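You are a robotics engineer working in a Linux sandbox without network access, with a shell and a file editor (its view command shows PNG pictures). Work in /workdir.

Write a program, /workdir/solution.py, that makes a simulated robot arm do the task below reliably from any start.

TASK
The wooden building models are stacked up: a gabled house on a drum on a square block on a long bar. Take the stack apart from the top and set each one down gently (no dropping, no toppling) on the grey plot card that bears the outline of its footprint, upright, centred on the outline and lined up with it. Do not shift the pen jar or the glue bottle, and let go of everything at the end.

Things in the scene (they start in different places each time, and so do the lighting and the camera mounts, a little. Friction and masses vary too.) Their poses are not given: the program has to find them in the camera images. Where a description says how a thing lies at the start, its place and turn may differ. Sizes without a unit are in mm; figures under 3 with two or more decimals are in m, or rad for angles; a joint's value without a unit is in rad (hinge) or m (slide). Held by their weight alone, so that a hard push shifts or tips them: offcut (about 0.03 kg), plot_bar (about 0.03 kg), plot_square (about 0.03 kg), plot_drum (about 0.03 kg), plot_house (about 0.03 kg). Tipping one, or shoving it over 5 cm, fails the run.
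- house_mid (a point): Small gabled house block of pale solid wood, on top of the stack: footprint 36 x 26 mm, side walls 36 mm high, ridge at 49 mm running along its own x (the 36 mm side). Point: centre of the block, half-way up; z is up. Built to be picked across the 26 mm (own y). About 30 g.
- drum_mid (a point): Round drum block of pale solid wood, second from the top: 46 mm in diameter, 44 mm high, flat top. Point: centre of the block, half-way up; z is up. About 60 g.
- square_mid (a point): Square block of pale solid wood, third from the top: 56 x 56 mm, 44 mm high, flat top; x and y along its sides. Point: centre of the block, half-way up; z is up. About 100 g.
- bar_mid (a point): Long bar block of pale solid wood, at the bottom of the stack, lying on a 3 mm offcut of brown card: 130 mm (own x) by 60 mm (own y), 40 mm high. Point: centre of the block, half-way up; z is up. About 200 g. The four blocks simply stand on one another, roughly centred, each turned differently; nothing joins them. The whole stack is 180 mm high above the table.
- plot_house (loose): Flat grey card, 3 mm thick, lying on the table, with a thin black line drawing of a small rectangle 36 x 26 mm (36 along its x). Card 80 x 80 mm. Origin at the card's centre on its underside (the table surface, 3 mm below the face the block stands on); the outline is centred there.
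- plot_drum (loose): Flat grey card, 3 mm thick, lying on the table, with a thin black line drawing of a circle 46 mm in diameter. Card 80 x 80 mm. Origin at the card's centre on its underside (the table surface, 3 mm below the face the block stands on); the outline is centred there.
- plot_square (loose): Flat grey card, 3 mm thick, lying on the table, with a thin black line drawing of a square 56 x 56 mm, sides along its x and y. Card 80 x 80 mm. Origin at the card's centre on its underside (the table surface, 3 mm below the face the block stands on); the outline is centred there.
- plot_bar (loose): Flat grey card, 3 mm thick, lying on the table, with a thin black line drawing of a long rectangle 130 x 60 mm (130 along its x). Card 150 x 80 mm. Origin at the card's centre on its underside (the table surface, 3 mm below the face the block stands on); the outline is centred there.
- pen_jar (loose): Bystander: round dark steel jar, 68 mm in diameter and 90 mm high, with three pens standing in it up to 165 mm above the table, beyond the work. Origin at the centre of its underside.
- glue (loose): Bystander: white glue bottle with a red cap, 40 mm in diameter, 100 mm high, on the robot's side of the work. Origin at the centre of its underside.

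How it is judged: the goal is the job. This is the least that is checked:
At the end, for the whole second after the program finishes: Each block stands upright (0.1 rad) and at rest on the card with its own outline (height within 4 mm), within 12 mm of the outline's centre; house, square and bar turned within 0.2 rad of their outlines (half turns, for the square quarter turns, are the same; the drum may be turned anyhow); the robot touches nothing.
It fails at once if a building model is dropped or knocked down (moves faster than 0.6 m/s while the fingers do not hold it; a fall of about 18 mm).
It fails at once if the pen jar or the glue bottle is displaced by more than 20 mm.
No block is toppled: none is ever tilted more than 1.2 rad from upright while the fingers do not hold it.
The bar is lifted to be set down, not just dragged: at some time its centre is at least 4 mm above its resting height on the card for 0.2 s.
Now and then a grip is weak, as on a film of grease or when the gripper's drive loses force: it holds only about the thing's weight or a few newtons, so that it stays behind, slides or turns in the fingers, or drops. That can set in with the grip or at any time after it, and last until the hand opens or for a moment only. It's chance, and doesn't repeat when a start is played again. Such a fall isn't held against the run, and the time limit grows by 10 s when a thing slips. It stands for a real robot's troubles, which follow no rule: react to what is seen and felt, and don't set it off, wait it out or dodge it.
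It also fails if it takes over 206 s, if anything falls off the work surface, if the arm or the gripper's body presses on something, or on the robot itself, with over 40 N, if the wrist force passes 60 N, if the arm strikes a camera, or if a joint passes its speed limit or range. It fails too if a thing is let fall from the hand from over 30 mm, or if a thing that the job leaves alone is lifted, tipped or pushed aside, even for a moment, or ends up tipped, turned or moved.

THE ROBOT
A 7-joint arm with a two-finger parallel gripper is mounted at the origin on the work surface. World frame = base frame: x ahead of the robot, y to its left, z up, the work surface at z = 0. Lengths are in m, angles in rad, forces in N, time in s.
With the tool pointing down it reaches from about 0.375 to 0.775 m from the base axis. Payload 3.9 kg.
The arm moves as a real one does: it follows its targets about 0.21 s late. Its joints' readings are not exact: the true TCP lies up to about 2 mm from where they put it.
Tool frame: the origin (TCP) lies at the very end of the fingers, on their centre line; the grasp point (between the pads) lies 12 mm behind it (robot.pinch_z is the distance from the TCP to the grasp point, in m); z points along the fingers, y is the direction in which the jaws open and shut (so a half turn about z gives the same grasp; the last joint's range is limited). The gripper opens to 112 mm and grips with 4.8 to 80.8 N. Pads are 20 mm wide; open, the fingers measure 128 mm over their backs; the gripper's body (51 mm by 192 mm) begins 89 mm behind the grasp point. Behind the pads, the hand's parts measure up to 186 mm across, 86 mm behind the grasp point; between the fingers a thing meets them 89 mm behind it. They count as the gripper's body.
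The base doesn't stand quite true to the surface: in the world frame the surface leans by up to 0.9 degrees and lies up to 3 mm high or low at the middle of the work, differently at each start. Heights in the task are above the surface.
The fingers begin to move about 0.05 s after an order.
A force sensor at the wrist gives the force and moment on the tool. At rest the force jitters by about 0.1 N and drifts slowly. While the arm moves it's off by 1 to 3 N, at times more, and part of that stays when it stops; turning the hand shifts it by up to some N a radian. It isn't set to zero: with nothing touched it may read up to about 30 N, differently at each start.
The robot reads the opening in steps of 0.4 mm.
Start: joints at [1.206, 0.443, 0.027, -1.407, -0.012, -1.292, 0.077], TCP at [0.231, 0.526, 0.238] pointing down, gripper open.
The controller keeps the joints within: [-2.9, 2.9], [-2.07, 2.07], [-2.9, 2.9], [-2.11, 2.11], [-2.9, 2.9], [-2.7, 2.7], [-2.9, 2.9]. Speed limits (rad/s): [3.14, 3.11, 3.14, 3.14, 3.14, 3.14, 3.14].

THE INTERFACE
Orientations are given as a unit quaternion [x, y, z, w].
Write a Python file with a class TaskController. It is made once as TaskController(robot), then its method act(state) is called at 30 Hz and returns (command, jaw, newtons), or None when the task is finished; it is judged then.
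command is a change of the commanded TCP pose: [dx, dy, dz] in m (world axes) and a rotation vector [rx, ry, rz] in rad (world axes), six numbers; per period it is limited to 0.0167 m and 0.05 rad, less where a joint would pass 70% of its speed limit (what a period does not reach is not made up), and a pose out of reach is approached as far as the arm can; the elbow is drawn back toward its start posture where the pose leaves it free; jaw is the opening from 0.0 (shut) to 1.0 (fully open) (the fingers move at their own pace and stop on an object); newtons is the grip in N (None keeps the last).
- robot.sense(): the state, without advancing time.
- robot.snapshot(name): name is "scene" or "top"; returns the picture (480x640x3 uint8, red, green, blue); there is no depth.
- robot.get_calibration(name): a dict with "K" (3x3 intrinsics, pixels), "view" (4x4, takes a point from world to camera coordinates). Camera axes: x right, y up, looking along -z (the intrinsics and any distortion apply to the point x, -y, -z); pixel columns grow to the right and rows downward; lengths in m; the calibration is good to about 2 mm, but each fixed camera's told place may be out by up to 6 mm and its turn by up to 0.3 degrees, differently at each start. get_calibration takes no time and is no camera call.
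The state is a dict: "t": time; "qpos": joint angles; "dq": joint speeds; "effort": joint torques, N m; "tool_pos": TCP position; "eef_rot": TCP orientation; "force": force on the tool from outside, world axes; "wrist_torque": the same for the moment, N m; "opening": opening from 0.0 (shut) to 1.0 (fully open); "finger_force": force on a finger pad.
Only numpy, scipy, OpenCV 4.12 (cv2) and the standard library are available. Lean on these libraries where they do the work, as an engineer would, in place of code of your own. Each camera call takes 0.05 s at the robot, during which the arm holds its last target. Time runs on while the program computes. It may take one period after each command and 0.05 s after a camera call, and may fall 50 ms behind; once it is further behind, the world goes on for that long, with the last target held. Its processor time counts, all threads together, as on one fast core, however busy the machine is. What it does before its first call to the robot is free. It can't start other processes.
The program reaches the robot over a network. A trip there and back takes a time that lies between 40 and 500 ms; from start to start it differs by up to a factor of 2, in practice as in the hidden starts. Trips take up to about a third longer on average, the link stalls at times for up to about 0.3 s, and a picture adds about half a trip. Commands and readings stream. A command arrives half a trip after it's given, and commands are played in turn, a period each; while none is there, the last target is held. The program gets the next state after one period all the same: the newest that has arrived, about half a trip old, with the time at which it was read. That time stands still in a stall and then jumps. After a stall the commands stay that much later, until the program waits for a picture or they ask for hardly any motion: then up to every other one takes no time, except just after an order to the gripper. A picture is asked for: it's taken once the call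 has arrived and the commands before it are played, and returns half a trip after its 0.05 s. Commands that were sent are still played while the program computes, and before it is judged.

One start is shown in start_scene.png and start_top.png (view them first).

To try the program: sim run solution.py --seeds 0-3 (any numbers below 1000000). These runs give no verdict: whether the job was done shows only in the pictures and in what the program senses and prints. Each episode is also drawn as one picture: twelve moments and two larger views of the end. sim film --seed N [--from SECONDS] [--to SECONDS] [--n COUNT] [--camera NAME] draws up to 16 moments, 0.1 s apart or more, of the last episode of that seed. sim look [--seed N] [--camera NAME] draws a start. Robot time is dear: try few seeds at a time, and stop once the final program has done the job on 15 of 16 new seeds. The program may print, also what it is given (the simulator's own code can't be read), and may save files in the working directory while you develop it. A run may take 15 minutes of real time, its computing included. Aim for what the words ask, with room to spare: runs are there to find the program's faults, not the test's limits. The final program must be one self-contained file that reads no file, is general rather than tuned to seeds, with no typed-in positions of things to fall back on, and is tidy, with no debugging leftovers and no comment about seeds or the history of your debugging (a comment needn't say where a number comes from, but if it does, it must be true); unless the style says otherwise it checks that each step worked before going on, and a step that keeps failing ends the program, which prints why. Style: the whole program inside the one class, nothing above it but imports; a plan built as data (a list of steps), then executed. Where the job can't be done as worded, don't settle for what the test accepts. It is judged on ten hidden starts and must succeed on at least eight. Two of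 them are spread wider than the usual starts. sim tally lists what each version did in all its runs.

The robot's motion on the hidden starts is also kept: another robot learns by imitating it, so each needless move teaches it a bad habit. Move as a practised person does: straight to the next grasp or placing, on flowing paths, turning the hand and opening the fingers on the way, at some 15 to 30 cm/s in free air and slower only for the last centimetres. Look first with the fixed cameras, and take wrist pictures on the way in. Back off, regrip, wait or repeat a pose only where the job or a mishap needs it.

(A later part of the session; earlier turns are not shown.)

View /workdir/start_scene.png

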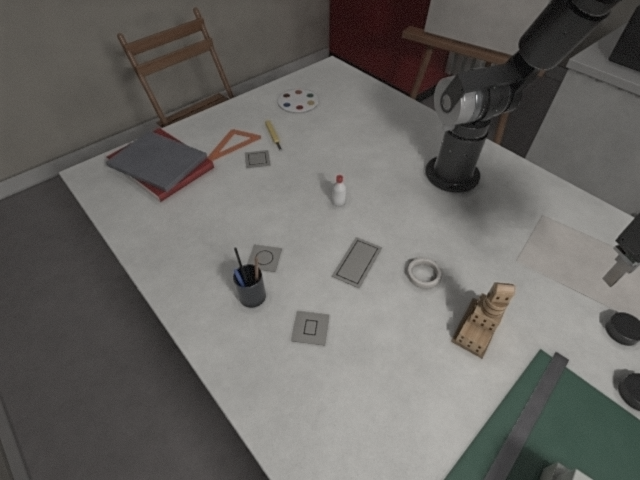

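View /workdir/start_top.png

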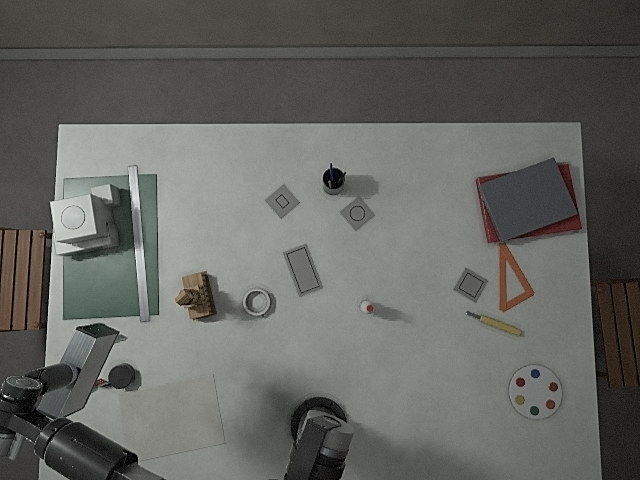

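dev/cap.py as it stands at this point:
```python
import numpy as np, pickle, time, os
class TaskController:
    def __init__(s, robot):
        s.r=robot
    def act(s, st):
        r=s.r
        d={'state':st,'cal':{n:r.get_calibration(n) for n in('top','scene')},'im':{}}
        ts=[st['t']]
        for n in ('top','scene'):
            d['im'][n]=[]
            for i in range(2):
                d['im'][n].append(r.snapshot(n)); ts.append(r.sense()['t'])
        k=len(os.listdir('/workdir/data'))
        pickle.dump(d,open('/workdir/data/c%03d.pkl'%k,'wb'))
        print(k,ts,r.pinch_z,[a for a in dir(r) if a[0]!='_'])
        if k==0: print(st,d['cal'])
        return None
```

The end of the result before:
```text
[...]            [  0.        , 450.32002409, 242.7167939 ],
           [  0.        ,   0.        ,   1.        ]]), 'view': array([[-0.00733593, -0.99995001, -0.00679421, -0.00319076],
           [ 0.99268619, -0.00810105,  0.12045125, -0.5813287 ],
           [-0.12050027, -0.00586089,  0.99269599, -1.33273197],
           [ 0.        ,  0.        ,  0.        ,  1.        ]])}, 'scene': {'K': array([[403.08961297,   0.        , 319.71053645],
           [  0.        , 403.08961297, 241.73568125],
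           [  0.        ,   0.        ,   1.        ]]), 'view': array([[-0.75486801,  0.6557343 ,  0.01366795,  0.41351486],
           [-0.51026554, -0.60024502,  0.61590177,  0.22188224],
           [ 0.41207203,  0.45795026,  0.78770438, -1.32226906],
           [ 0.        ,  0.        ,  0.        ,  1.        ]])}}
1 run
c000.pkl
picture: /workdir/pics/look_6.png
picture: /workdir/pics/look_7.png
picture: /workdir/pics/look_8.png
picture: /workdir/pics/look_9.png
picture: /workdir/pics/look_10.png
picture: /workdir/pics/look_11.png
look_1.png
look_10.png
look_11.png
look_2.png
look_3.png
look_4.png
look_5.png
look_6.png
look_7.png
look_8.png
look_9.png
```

```bash
cd /workdir; sim run dev/cap.py --seeds 1-15 | grep -A0 -E "^ +[0-9]+ \["; python3 -c "
import cv2,numpy as np,pickle
D=[pickle.load(open('data/c%03d.pkl'%k,'rb')) for k in range(16)]
for n in ('top','scene'):
  for j in range(2):
    I=[d['im'][n][0][:,:,::-1] for d in D[j*8:j*8+9]]
    I=(I+I)[:9]
    cv2.imwrite('/tmp/%s%d.png'%(n,j),np.vstack([np.hstack(I[i*3:i*3+3]) for i in range(3)]))
for d in D: print(np.linalg.inv(d['cal']['top']['view'])[:3,3].round(3),np.linalg.inv(d['cal']['scene']['view'])[:3,3].round(3),d['cal']['top']['K'][0].round(1),d['state']['tool_pos'].round(3))
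"
```

View /tmp/top0.png

View /tmp/scene0.png

View /tmp/top1.png

```text
    1 [0.0, 0.2083, 0.5167, 0.825, 1.15] 0.0115 ['IKError', 'get_calibration', 'pinch_z', 'sense', 'snapshot']
--
    2 [0.0, 0.2167, 0.525, 0.825, 1.1167] 0.0115 ['IKError', 'get_calibration', 'pinch_z', 'sense', 'snapshot']
--
    4 [0.0, 0.3083, 0.7417, 1.1833, 1.625] 0.0115 ['IKError', 'get_calibration', 'pinch_z', 'sense', 'snapshot']
--
    3 [0.0, 0.2083, 0.4917, 0.775, 1.0583] 0.0115 ['IKError', 'get_calibration', 'pinch_z', 'sense', 'snapshot']
--
    5 [0.0, 0.2333, 0.5583, 0.9, 1.2333] 0.0115 ['IKError', 'get_calibration', 'pinch_z', 'sense', 'snapshot']
--
    8 [0.0, 0.3333, 0.8167, 1.325, 1.8083] 0.0115 ['IKError', 'get_calibration', 'pinch_z', 'sense', 'snapshot']
--
    6 [0.0, 0.3083, 0.7417, 1.175, 1.725] 0.0115 ['IKError', 'get_calibration', 'pinch_z', 'sense', 'snapshot']
--
    7 [0.0, 0.3, 0.7667, 1.1583, 1.575] 0.0115 ['IKError', 'get_calibration', 'pinch_z', 'sense', 'snapshot']
--
    9 [0.0, 0.2667, 0.6083, 0.95, 1.3083] 0.0115 ['IKError', 'get_calibration', 'pinch_z', 'sense', 'snapshot']
--
    10 [0.0, 0.275, 0.6667, 1.15, 1.5333] 0.0115 ['IKError', 'get_calibration', 'pinch_z', 'sense', 'snapshot']
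--
    12 [0.0, 0.3167, 0.7333, 1.15, 1.6167] 0.0115 ['IKError', 'get_calibration', 'pinch_z', 'sense', 'snapshot']
--
    11 [0.0, 0.2167, 0.5667, 0.9, 1.225] 0.0115 ['IKError', 'get_calibration', 'pinch_z', 'sense', 'snapshot']
--
    13 [0.0, 0.3167, 0.775, 1.2333, 1.675] 0.0115 ['IKError', 'get_calibration', 'pinch_z', 'sense', 'snapshot']
--
    14 [0.0, 0.2333, 0.5833, 0.9, 1.25] 0.0115 ['IKError', 'get_calibration', 'pinch_z', 'sense', 'snapshot']
--
    15 [0.0, 0.2333, 0.5583, 0.875, 1.1917] 0.0115 ['IKError', 'get_calibration', 'pinch_z', 'sense', 'snapshot']
[ 0.416 -0.016  1.393] [0.97  0.468 0.899] [450.3   0.  319.5] [0.231 0.526 0.238]
[0.416 0.008 1.413] [0.983 0.454 0.849] [450.3   0.  319.5] [0.231 0.526 0.238]
[0.406 0.009 1.416] [0.987 0.472 0.884] [450.3   0.  319.5] [0.231 0.526 0.238]
[ 0.412 -0.003  1.419] [0.994 0.493 0.877] [450.3   0.  319.5] [0.231 0.526 0.238]
[4.020e-01 1.000e-03 1.413e+00] [0.975 0.462 0.886] [450.3   0.  319.5] [0.231 0.526 0.238]
[0.409 0.    1.402] [0.977 0.451 0.884] [450.3   0.  319.5] [0.231 0.526 0.238]
[ 0.386 -0.02   1.395] [0.958 0.447 0.863] [450.3   0.  319.5] [0.231 0.526 0.238]
[0.438 0.017 1.408] [1.008 0.475 0.85 ] [450.3   0.  319.5] [0.231 0.526 0.238]
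[ 0.451 -0.011  1.409] [0.981 0.467 0.885] [450.3   0.  319.5] [0.231 0.526 0.238]
[0.423 0.013 1.417] [0.986 0.487 0.858] [450.3   0.  319.5] [0.231 0.526 0.238]
[ 0.45  -0.011  1.424] [0.982 0.475 0.877] [450.3   0.  319.5] [0.231 0.526 0.238]
[0.404 0.023 1.404] [0.968 0.487 0.89 ] [450.3   0.  319.5] [0.231 0.526 0.238]
[0.397 0.005 1.418] [0.96  0.496 0.875] [450.3   0.  319.5] [0.231 0.526 0.238]
[ 0.445 -0.002  1.419] [1.002 0.473 0.88 ] [450.3   0.  319.5] [0.231 0.526 0.238]
[0.42  0.014 1.408] [0.983 0.47  0.872] [450.3   0.  319.5] [0.231 0.526 0.238]
[ 0.402 -0.006  1.414] [0.97  0.44  0.868] [450.3   0.  319.5] [0.231 0.526 0.238]
```

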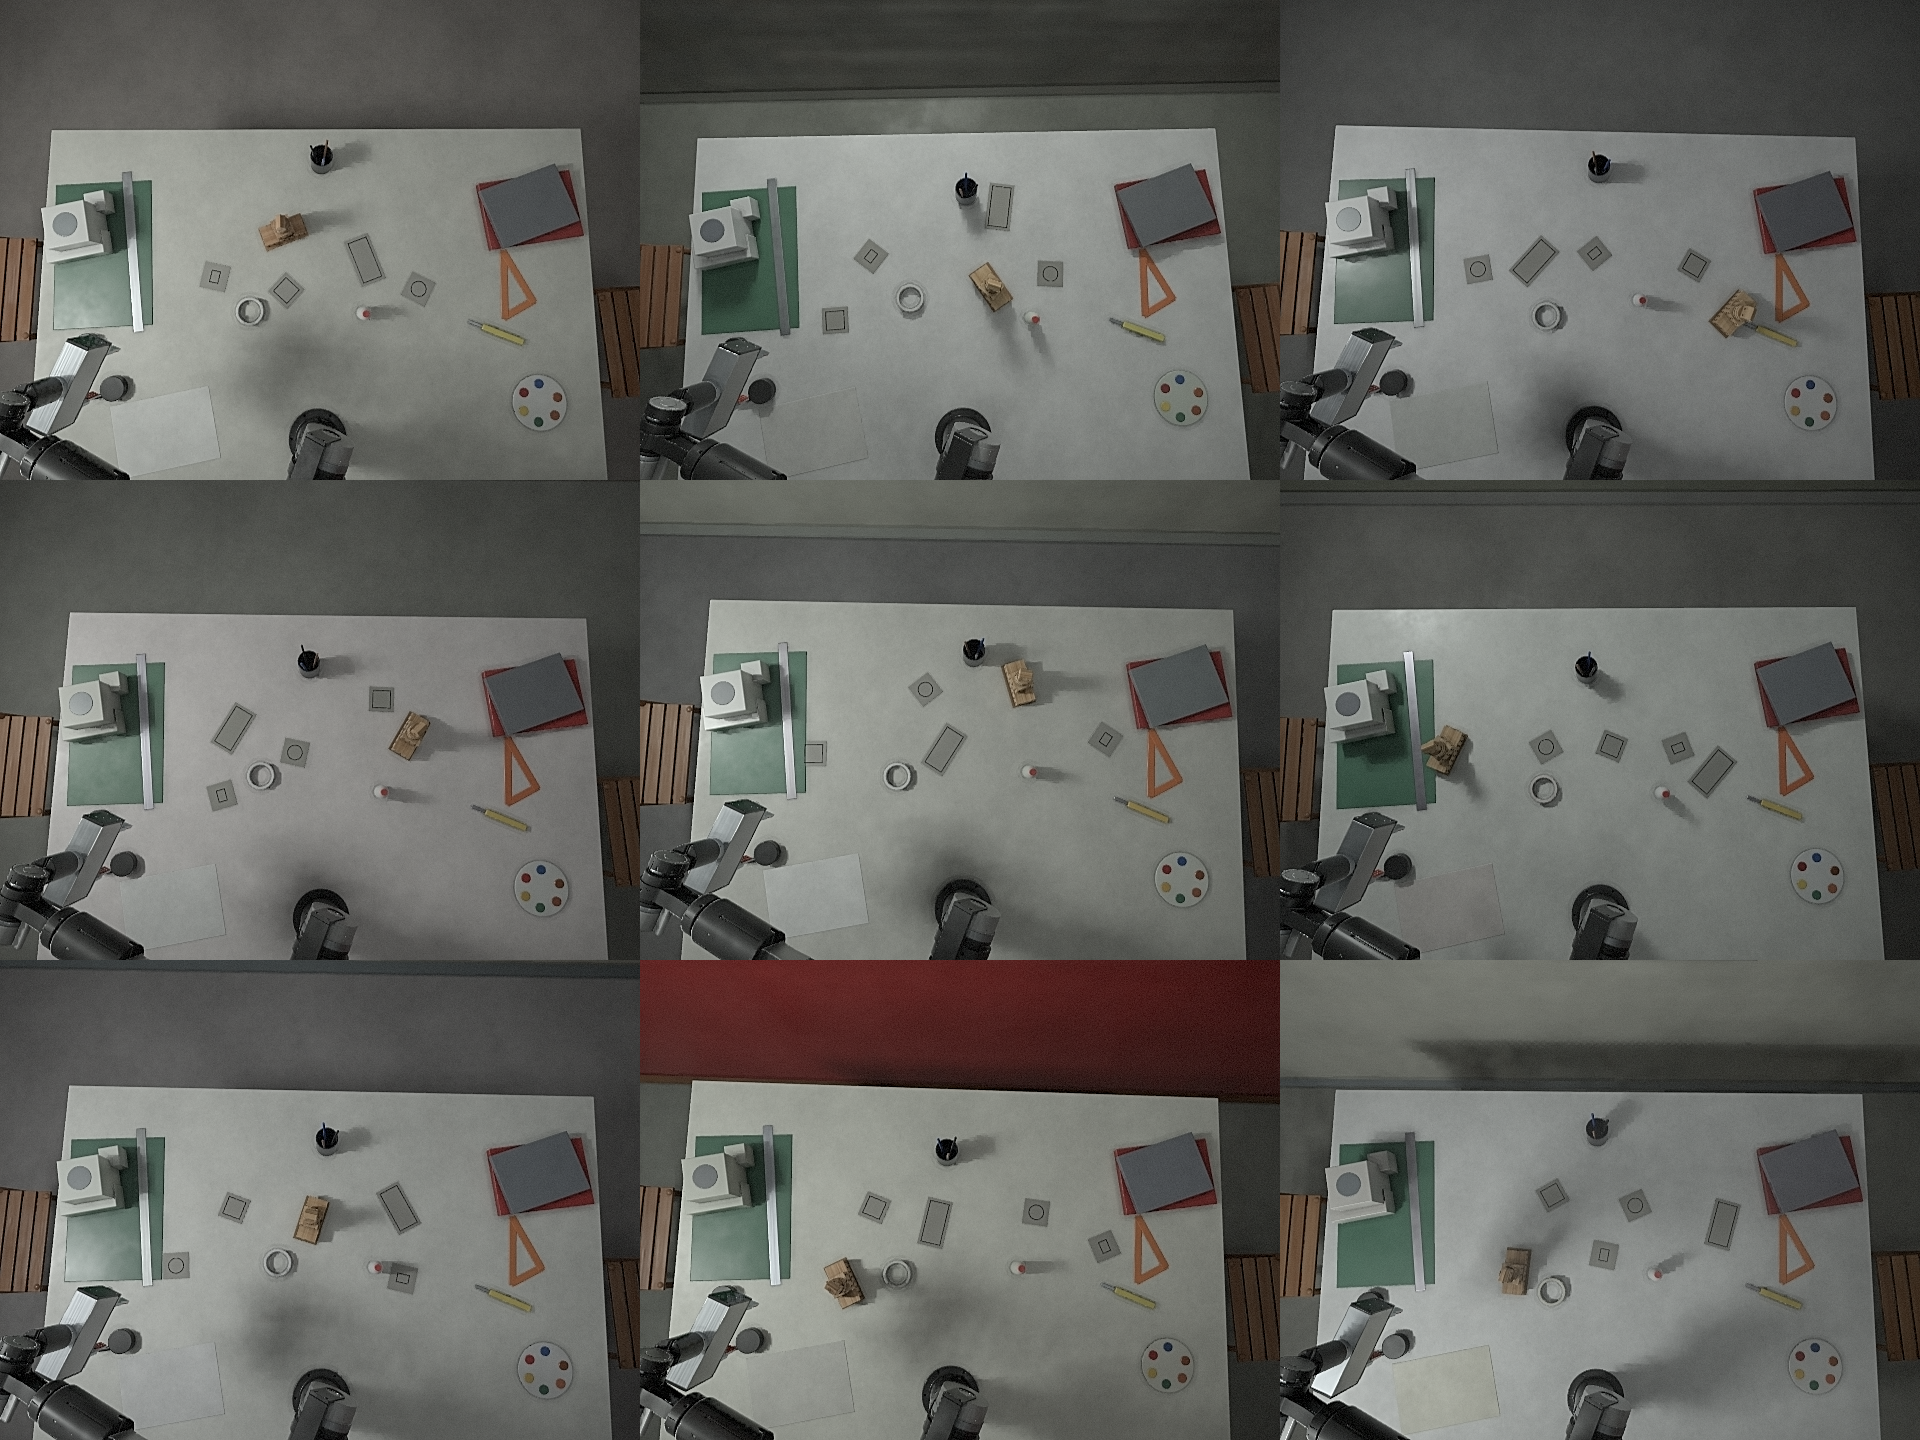

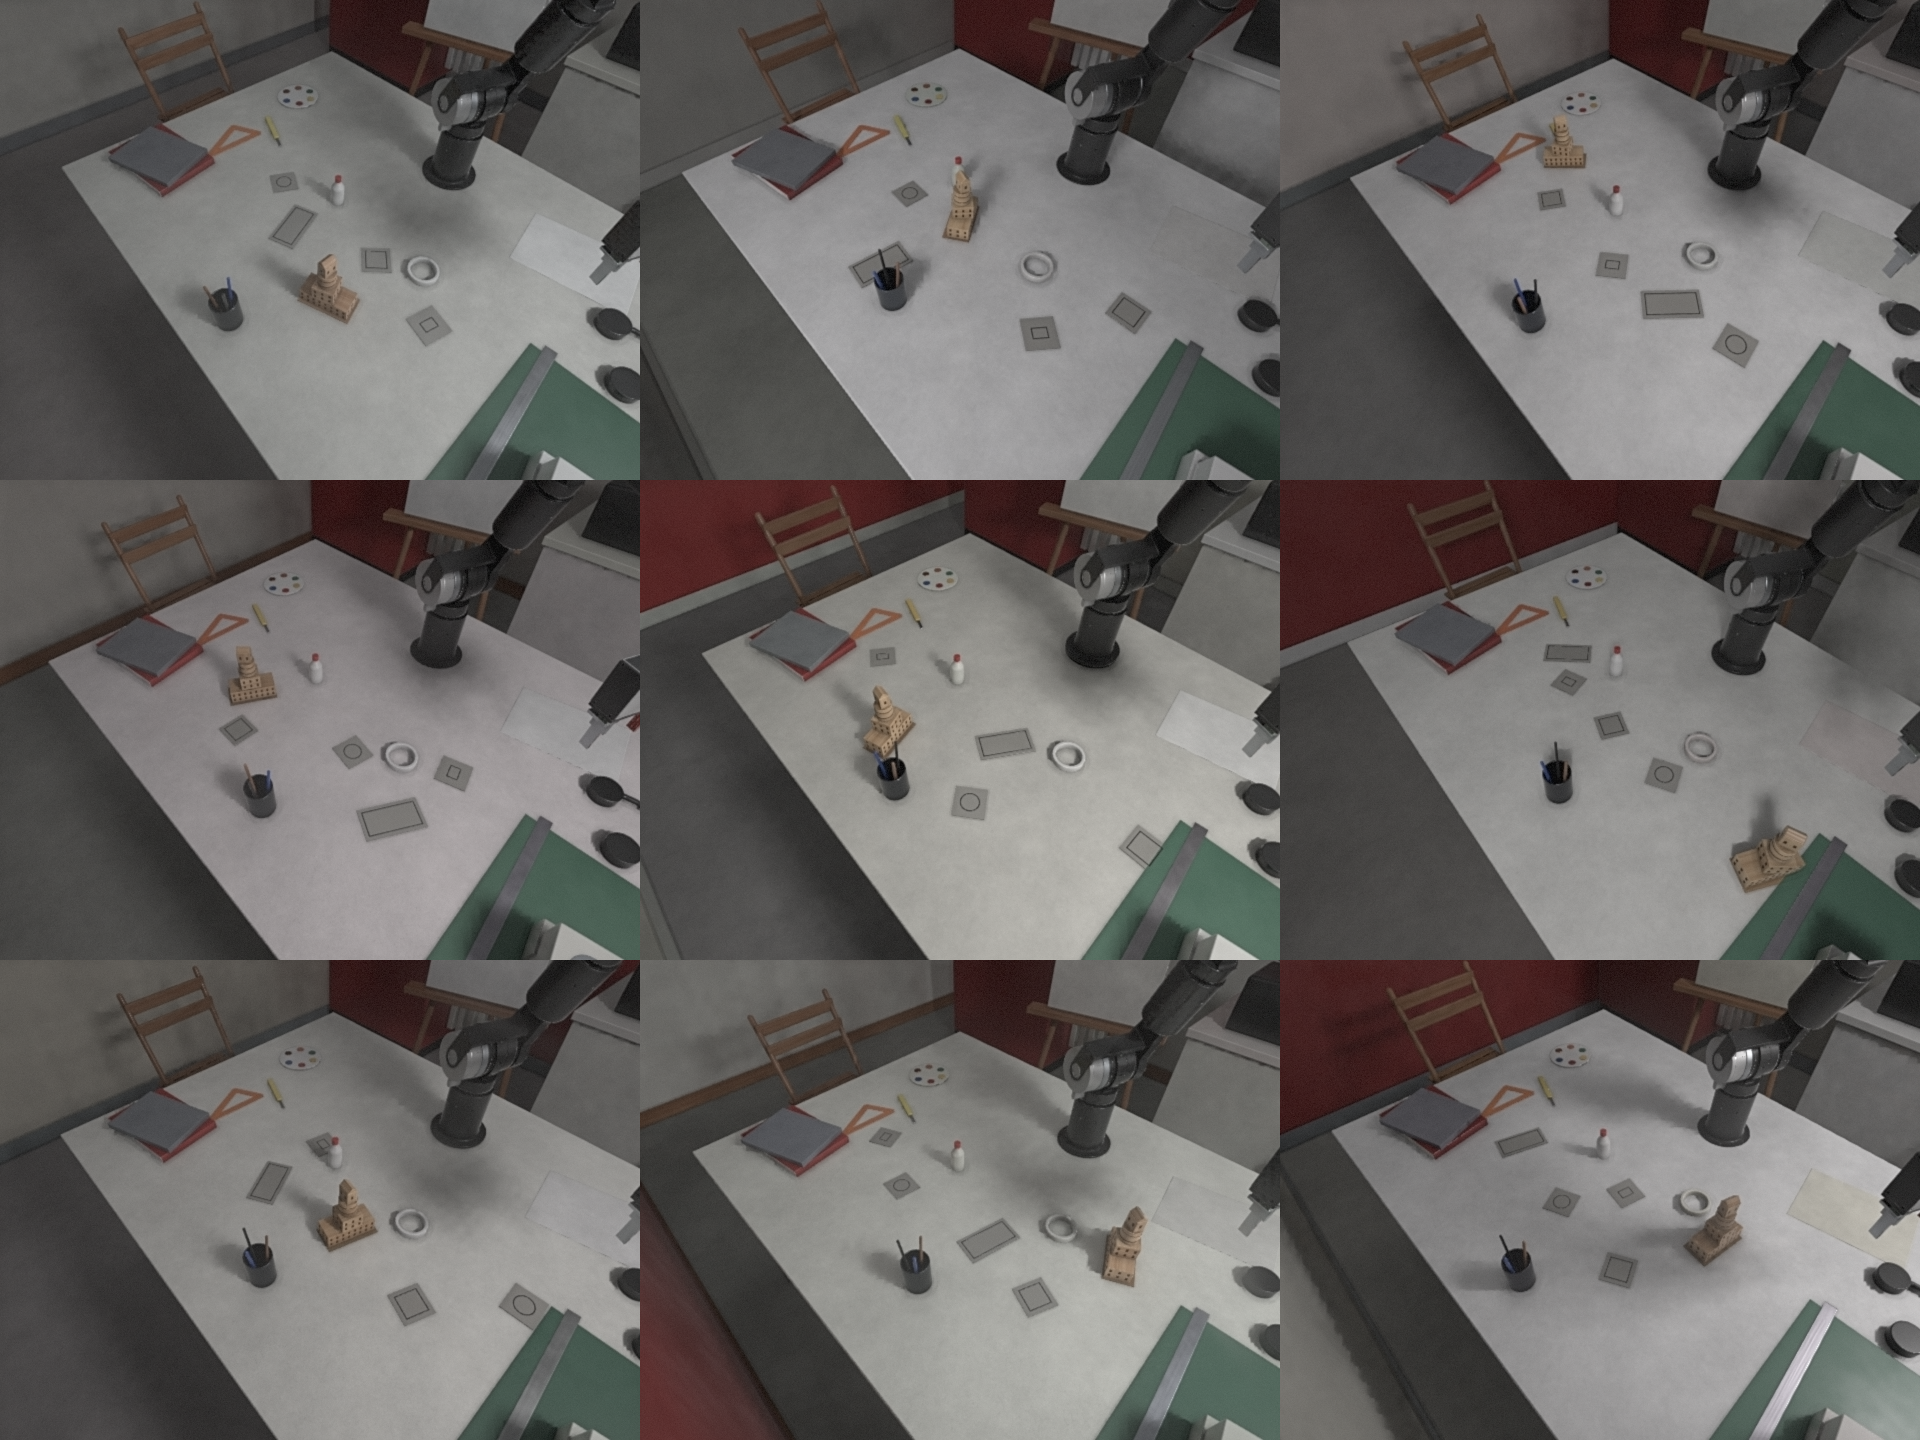

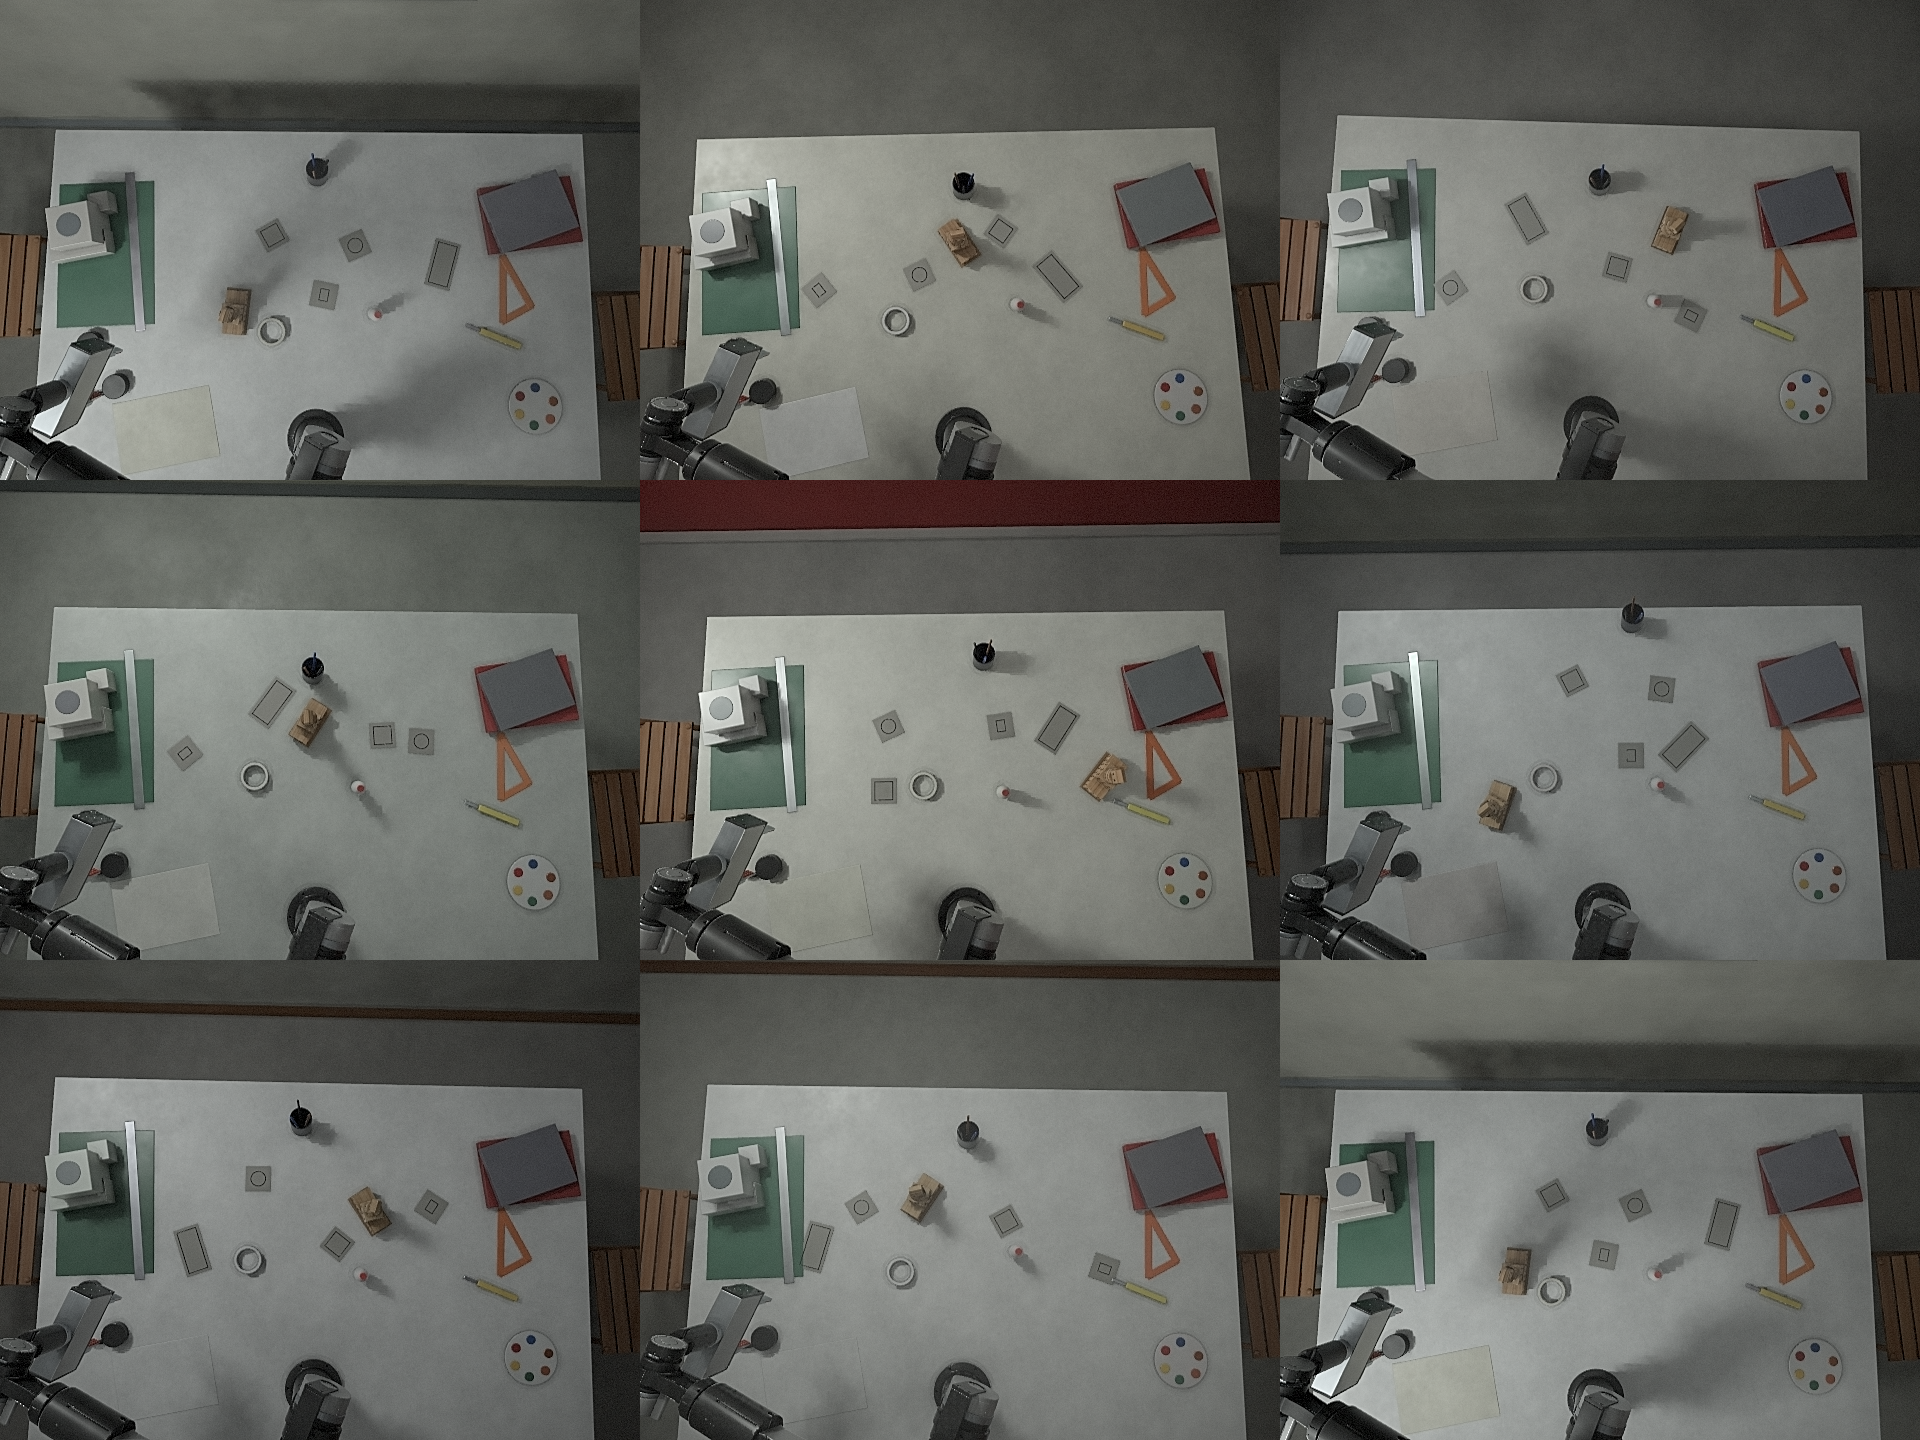

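```bash
cd /workdir; cat > dev/u.py <<'E'
import cv2,numpy as np,pickle,glob
def load(k): return pickle.load(open('/workdir/data/c%03d.pkl'%k,'rb'))
def proj(c,P):
    P=np.atleast_2d(P);q=(P@c['view'][:3,:3].T+c['view'][:3,3])*[1,-1,-1]
    return (q@c['K'].T)[:,:2]/q[:,2:]
def back(c,uv,z):
    T=np.linalg.inv(c['view']);d=T[:3,:3]@(np.linalg.inv(c['K'])@[uv[0],uv[1],1]*[1,-1,-1]);return T[:3,3]+d*(z-T[2,3])/d[2]
def crop(im,uv,h,s):
    M=np.array([[s,0,h*s-uv[0]*s],[0,s,h*s-uv[1]*s]],float)
    return cv2.warpAffine(im,M,(2*h*s,2*h*s),flags=cv2.INTER_CUBIC)
def sheet(L,n,f):
    L=L+[L[0]*0]*(-len(L)%n)
    cv2.imwrite(f,np.vstack([np.hstack(L[i:i+n]) for i in range(0,len(L),n)])[:,:,::-1])
E
cd dev; python3 -c "
from u import *
L=[];S=[]
for k in range(8):
  d=load(k)
  for n in ('top','scene'):
    im=np.mean(d['im'][n],0).astype('uint8');c=d['cal'][n]
    uv=proj(c,[0,0,0.])[0]
    z=np.clip(crop(im,uv,40,6)*1.8,0,255).astype('uint8')
    a=np.linspace(0,6.28,40)
    for p in proj(c,np.c_[.08*np.cos(a),.08*np.sin(a),0*a]): cv2.circle(z,tuple(((p-uv+40)*6).astype(int)),1,(255,0,0),-1)
    L.append(z)
sheet(L,4,'/tmp/a.png')
"
```

View /tmp/a.png

```bash
cd /workdir/dev; python3 -c "
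from u import *
L=[]
for k in range(8):
  d=load(k)
  for n in ('top','scene'):
    im=np.mean(d['im'][n],0).astype('uint8');c=d['cal'][n]
    f=cv2.GaussianBlur(im.astype('float32'),(0,0),1)
    r=(f[...,0]-f[...,2])/(f.sum(2)+10); g=(f[...,1]-f[...,2])/(f[...,0]-f[...,2]+.01)
    m=((r>.1)&(g>.4)&(g<.7)).astype('uint8')
    if n=='top':
      m[:,:110]=0;m[:,520:]=0
      dt=cv2.distanceTransform(m,cv2.DIST_L2,3);v,u=np.unravel_index(dt.argmax(),dt.shape);P=back(c,(u,v),.05);P[2]=.08;print(P)
    L.append(np.clip(crop(im,proj(c,P)[0],48,5)*1.3,0,255).astype('uint8'))
sheet(L,4,'/tmp/b.png')
"
```

View /tmp/b.png

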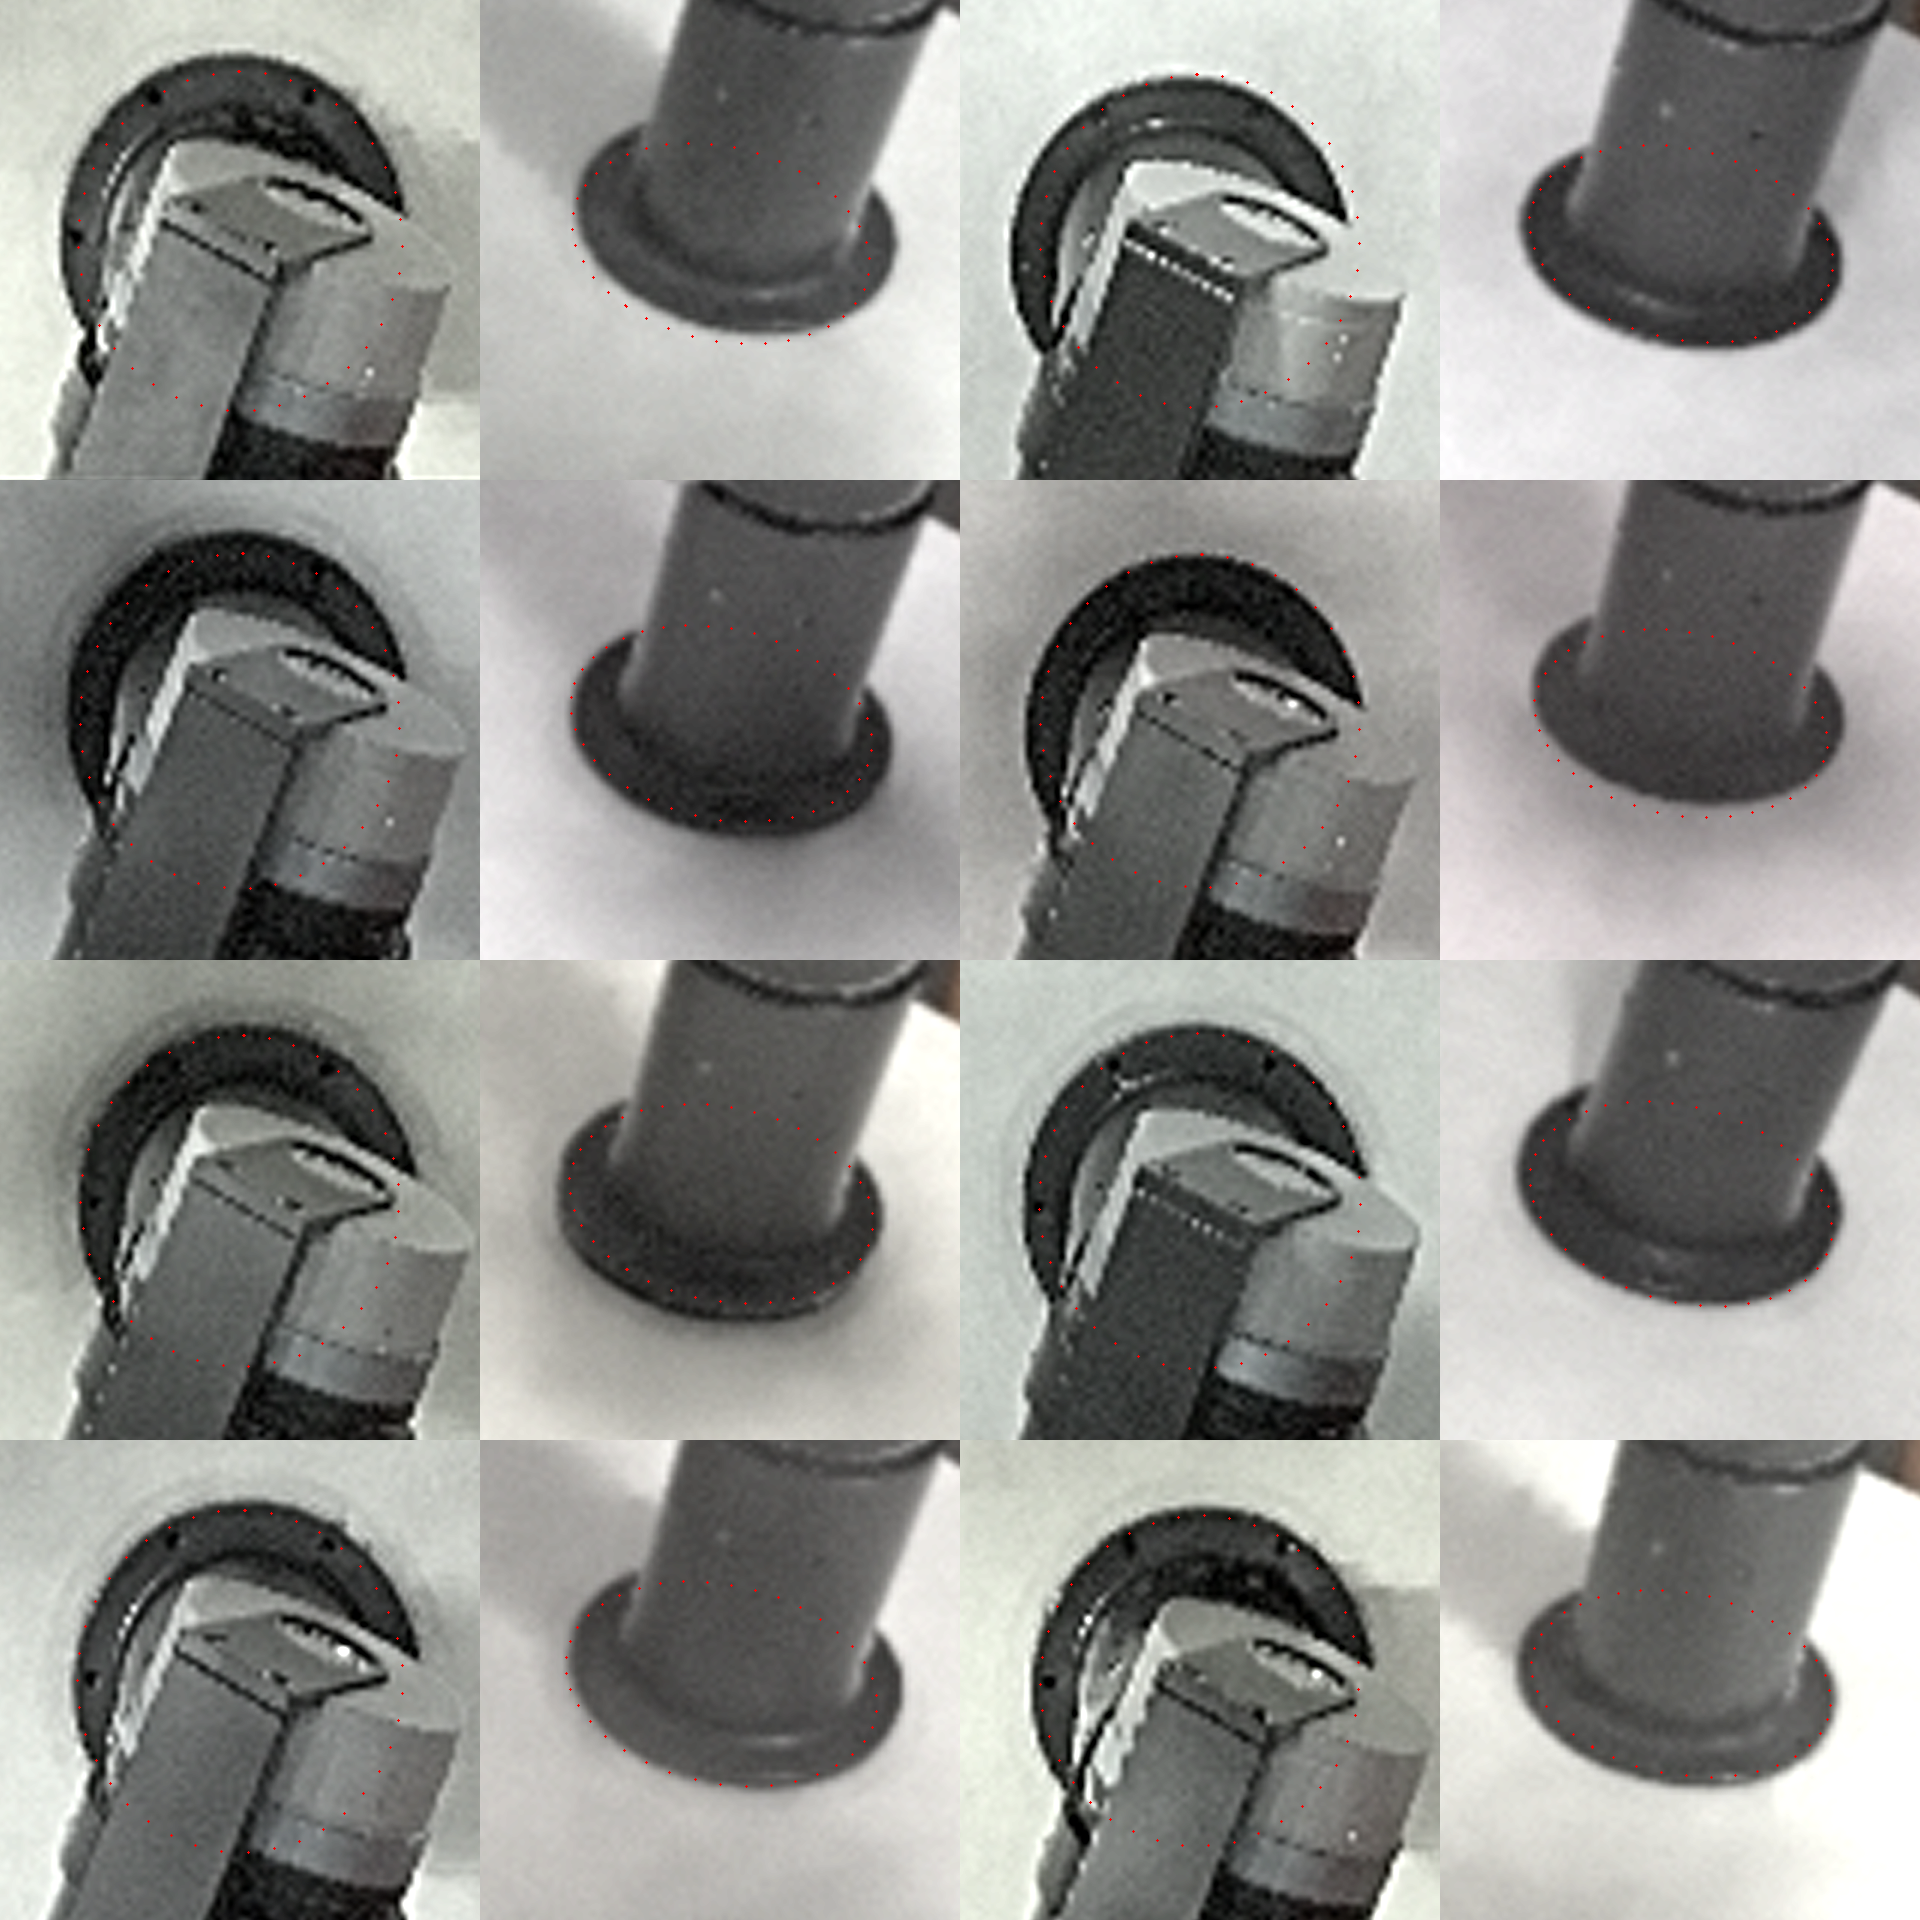

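```text
[0.60404364 0.13227805 0.08      ]
[ 0.41545087 -0.10123786  0.08      ]
[ 0.38173466 -0.42115627  0.08      ]
[ 0.52146021 -0.24792945  0.08      ]
[ 0.66514626 -0.17093181  0.08      ]
[0.52506928 0.43338864 0.08      ]
[0.53079643 0.03799535 0.08      ]
[0.31067331 0.311565   0.08      ]
```

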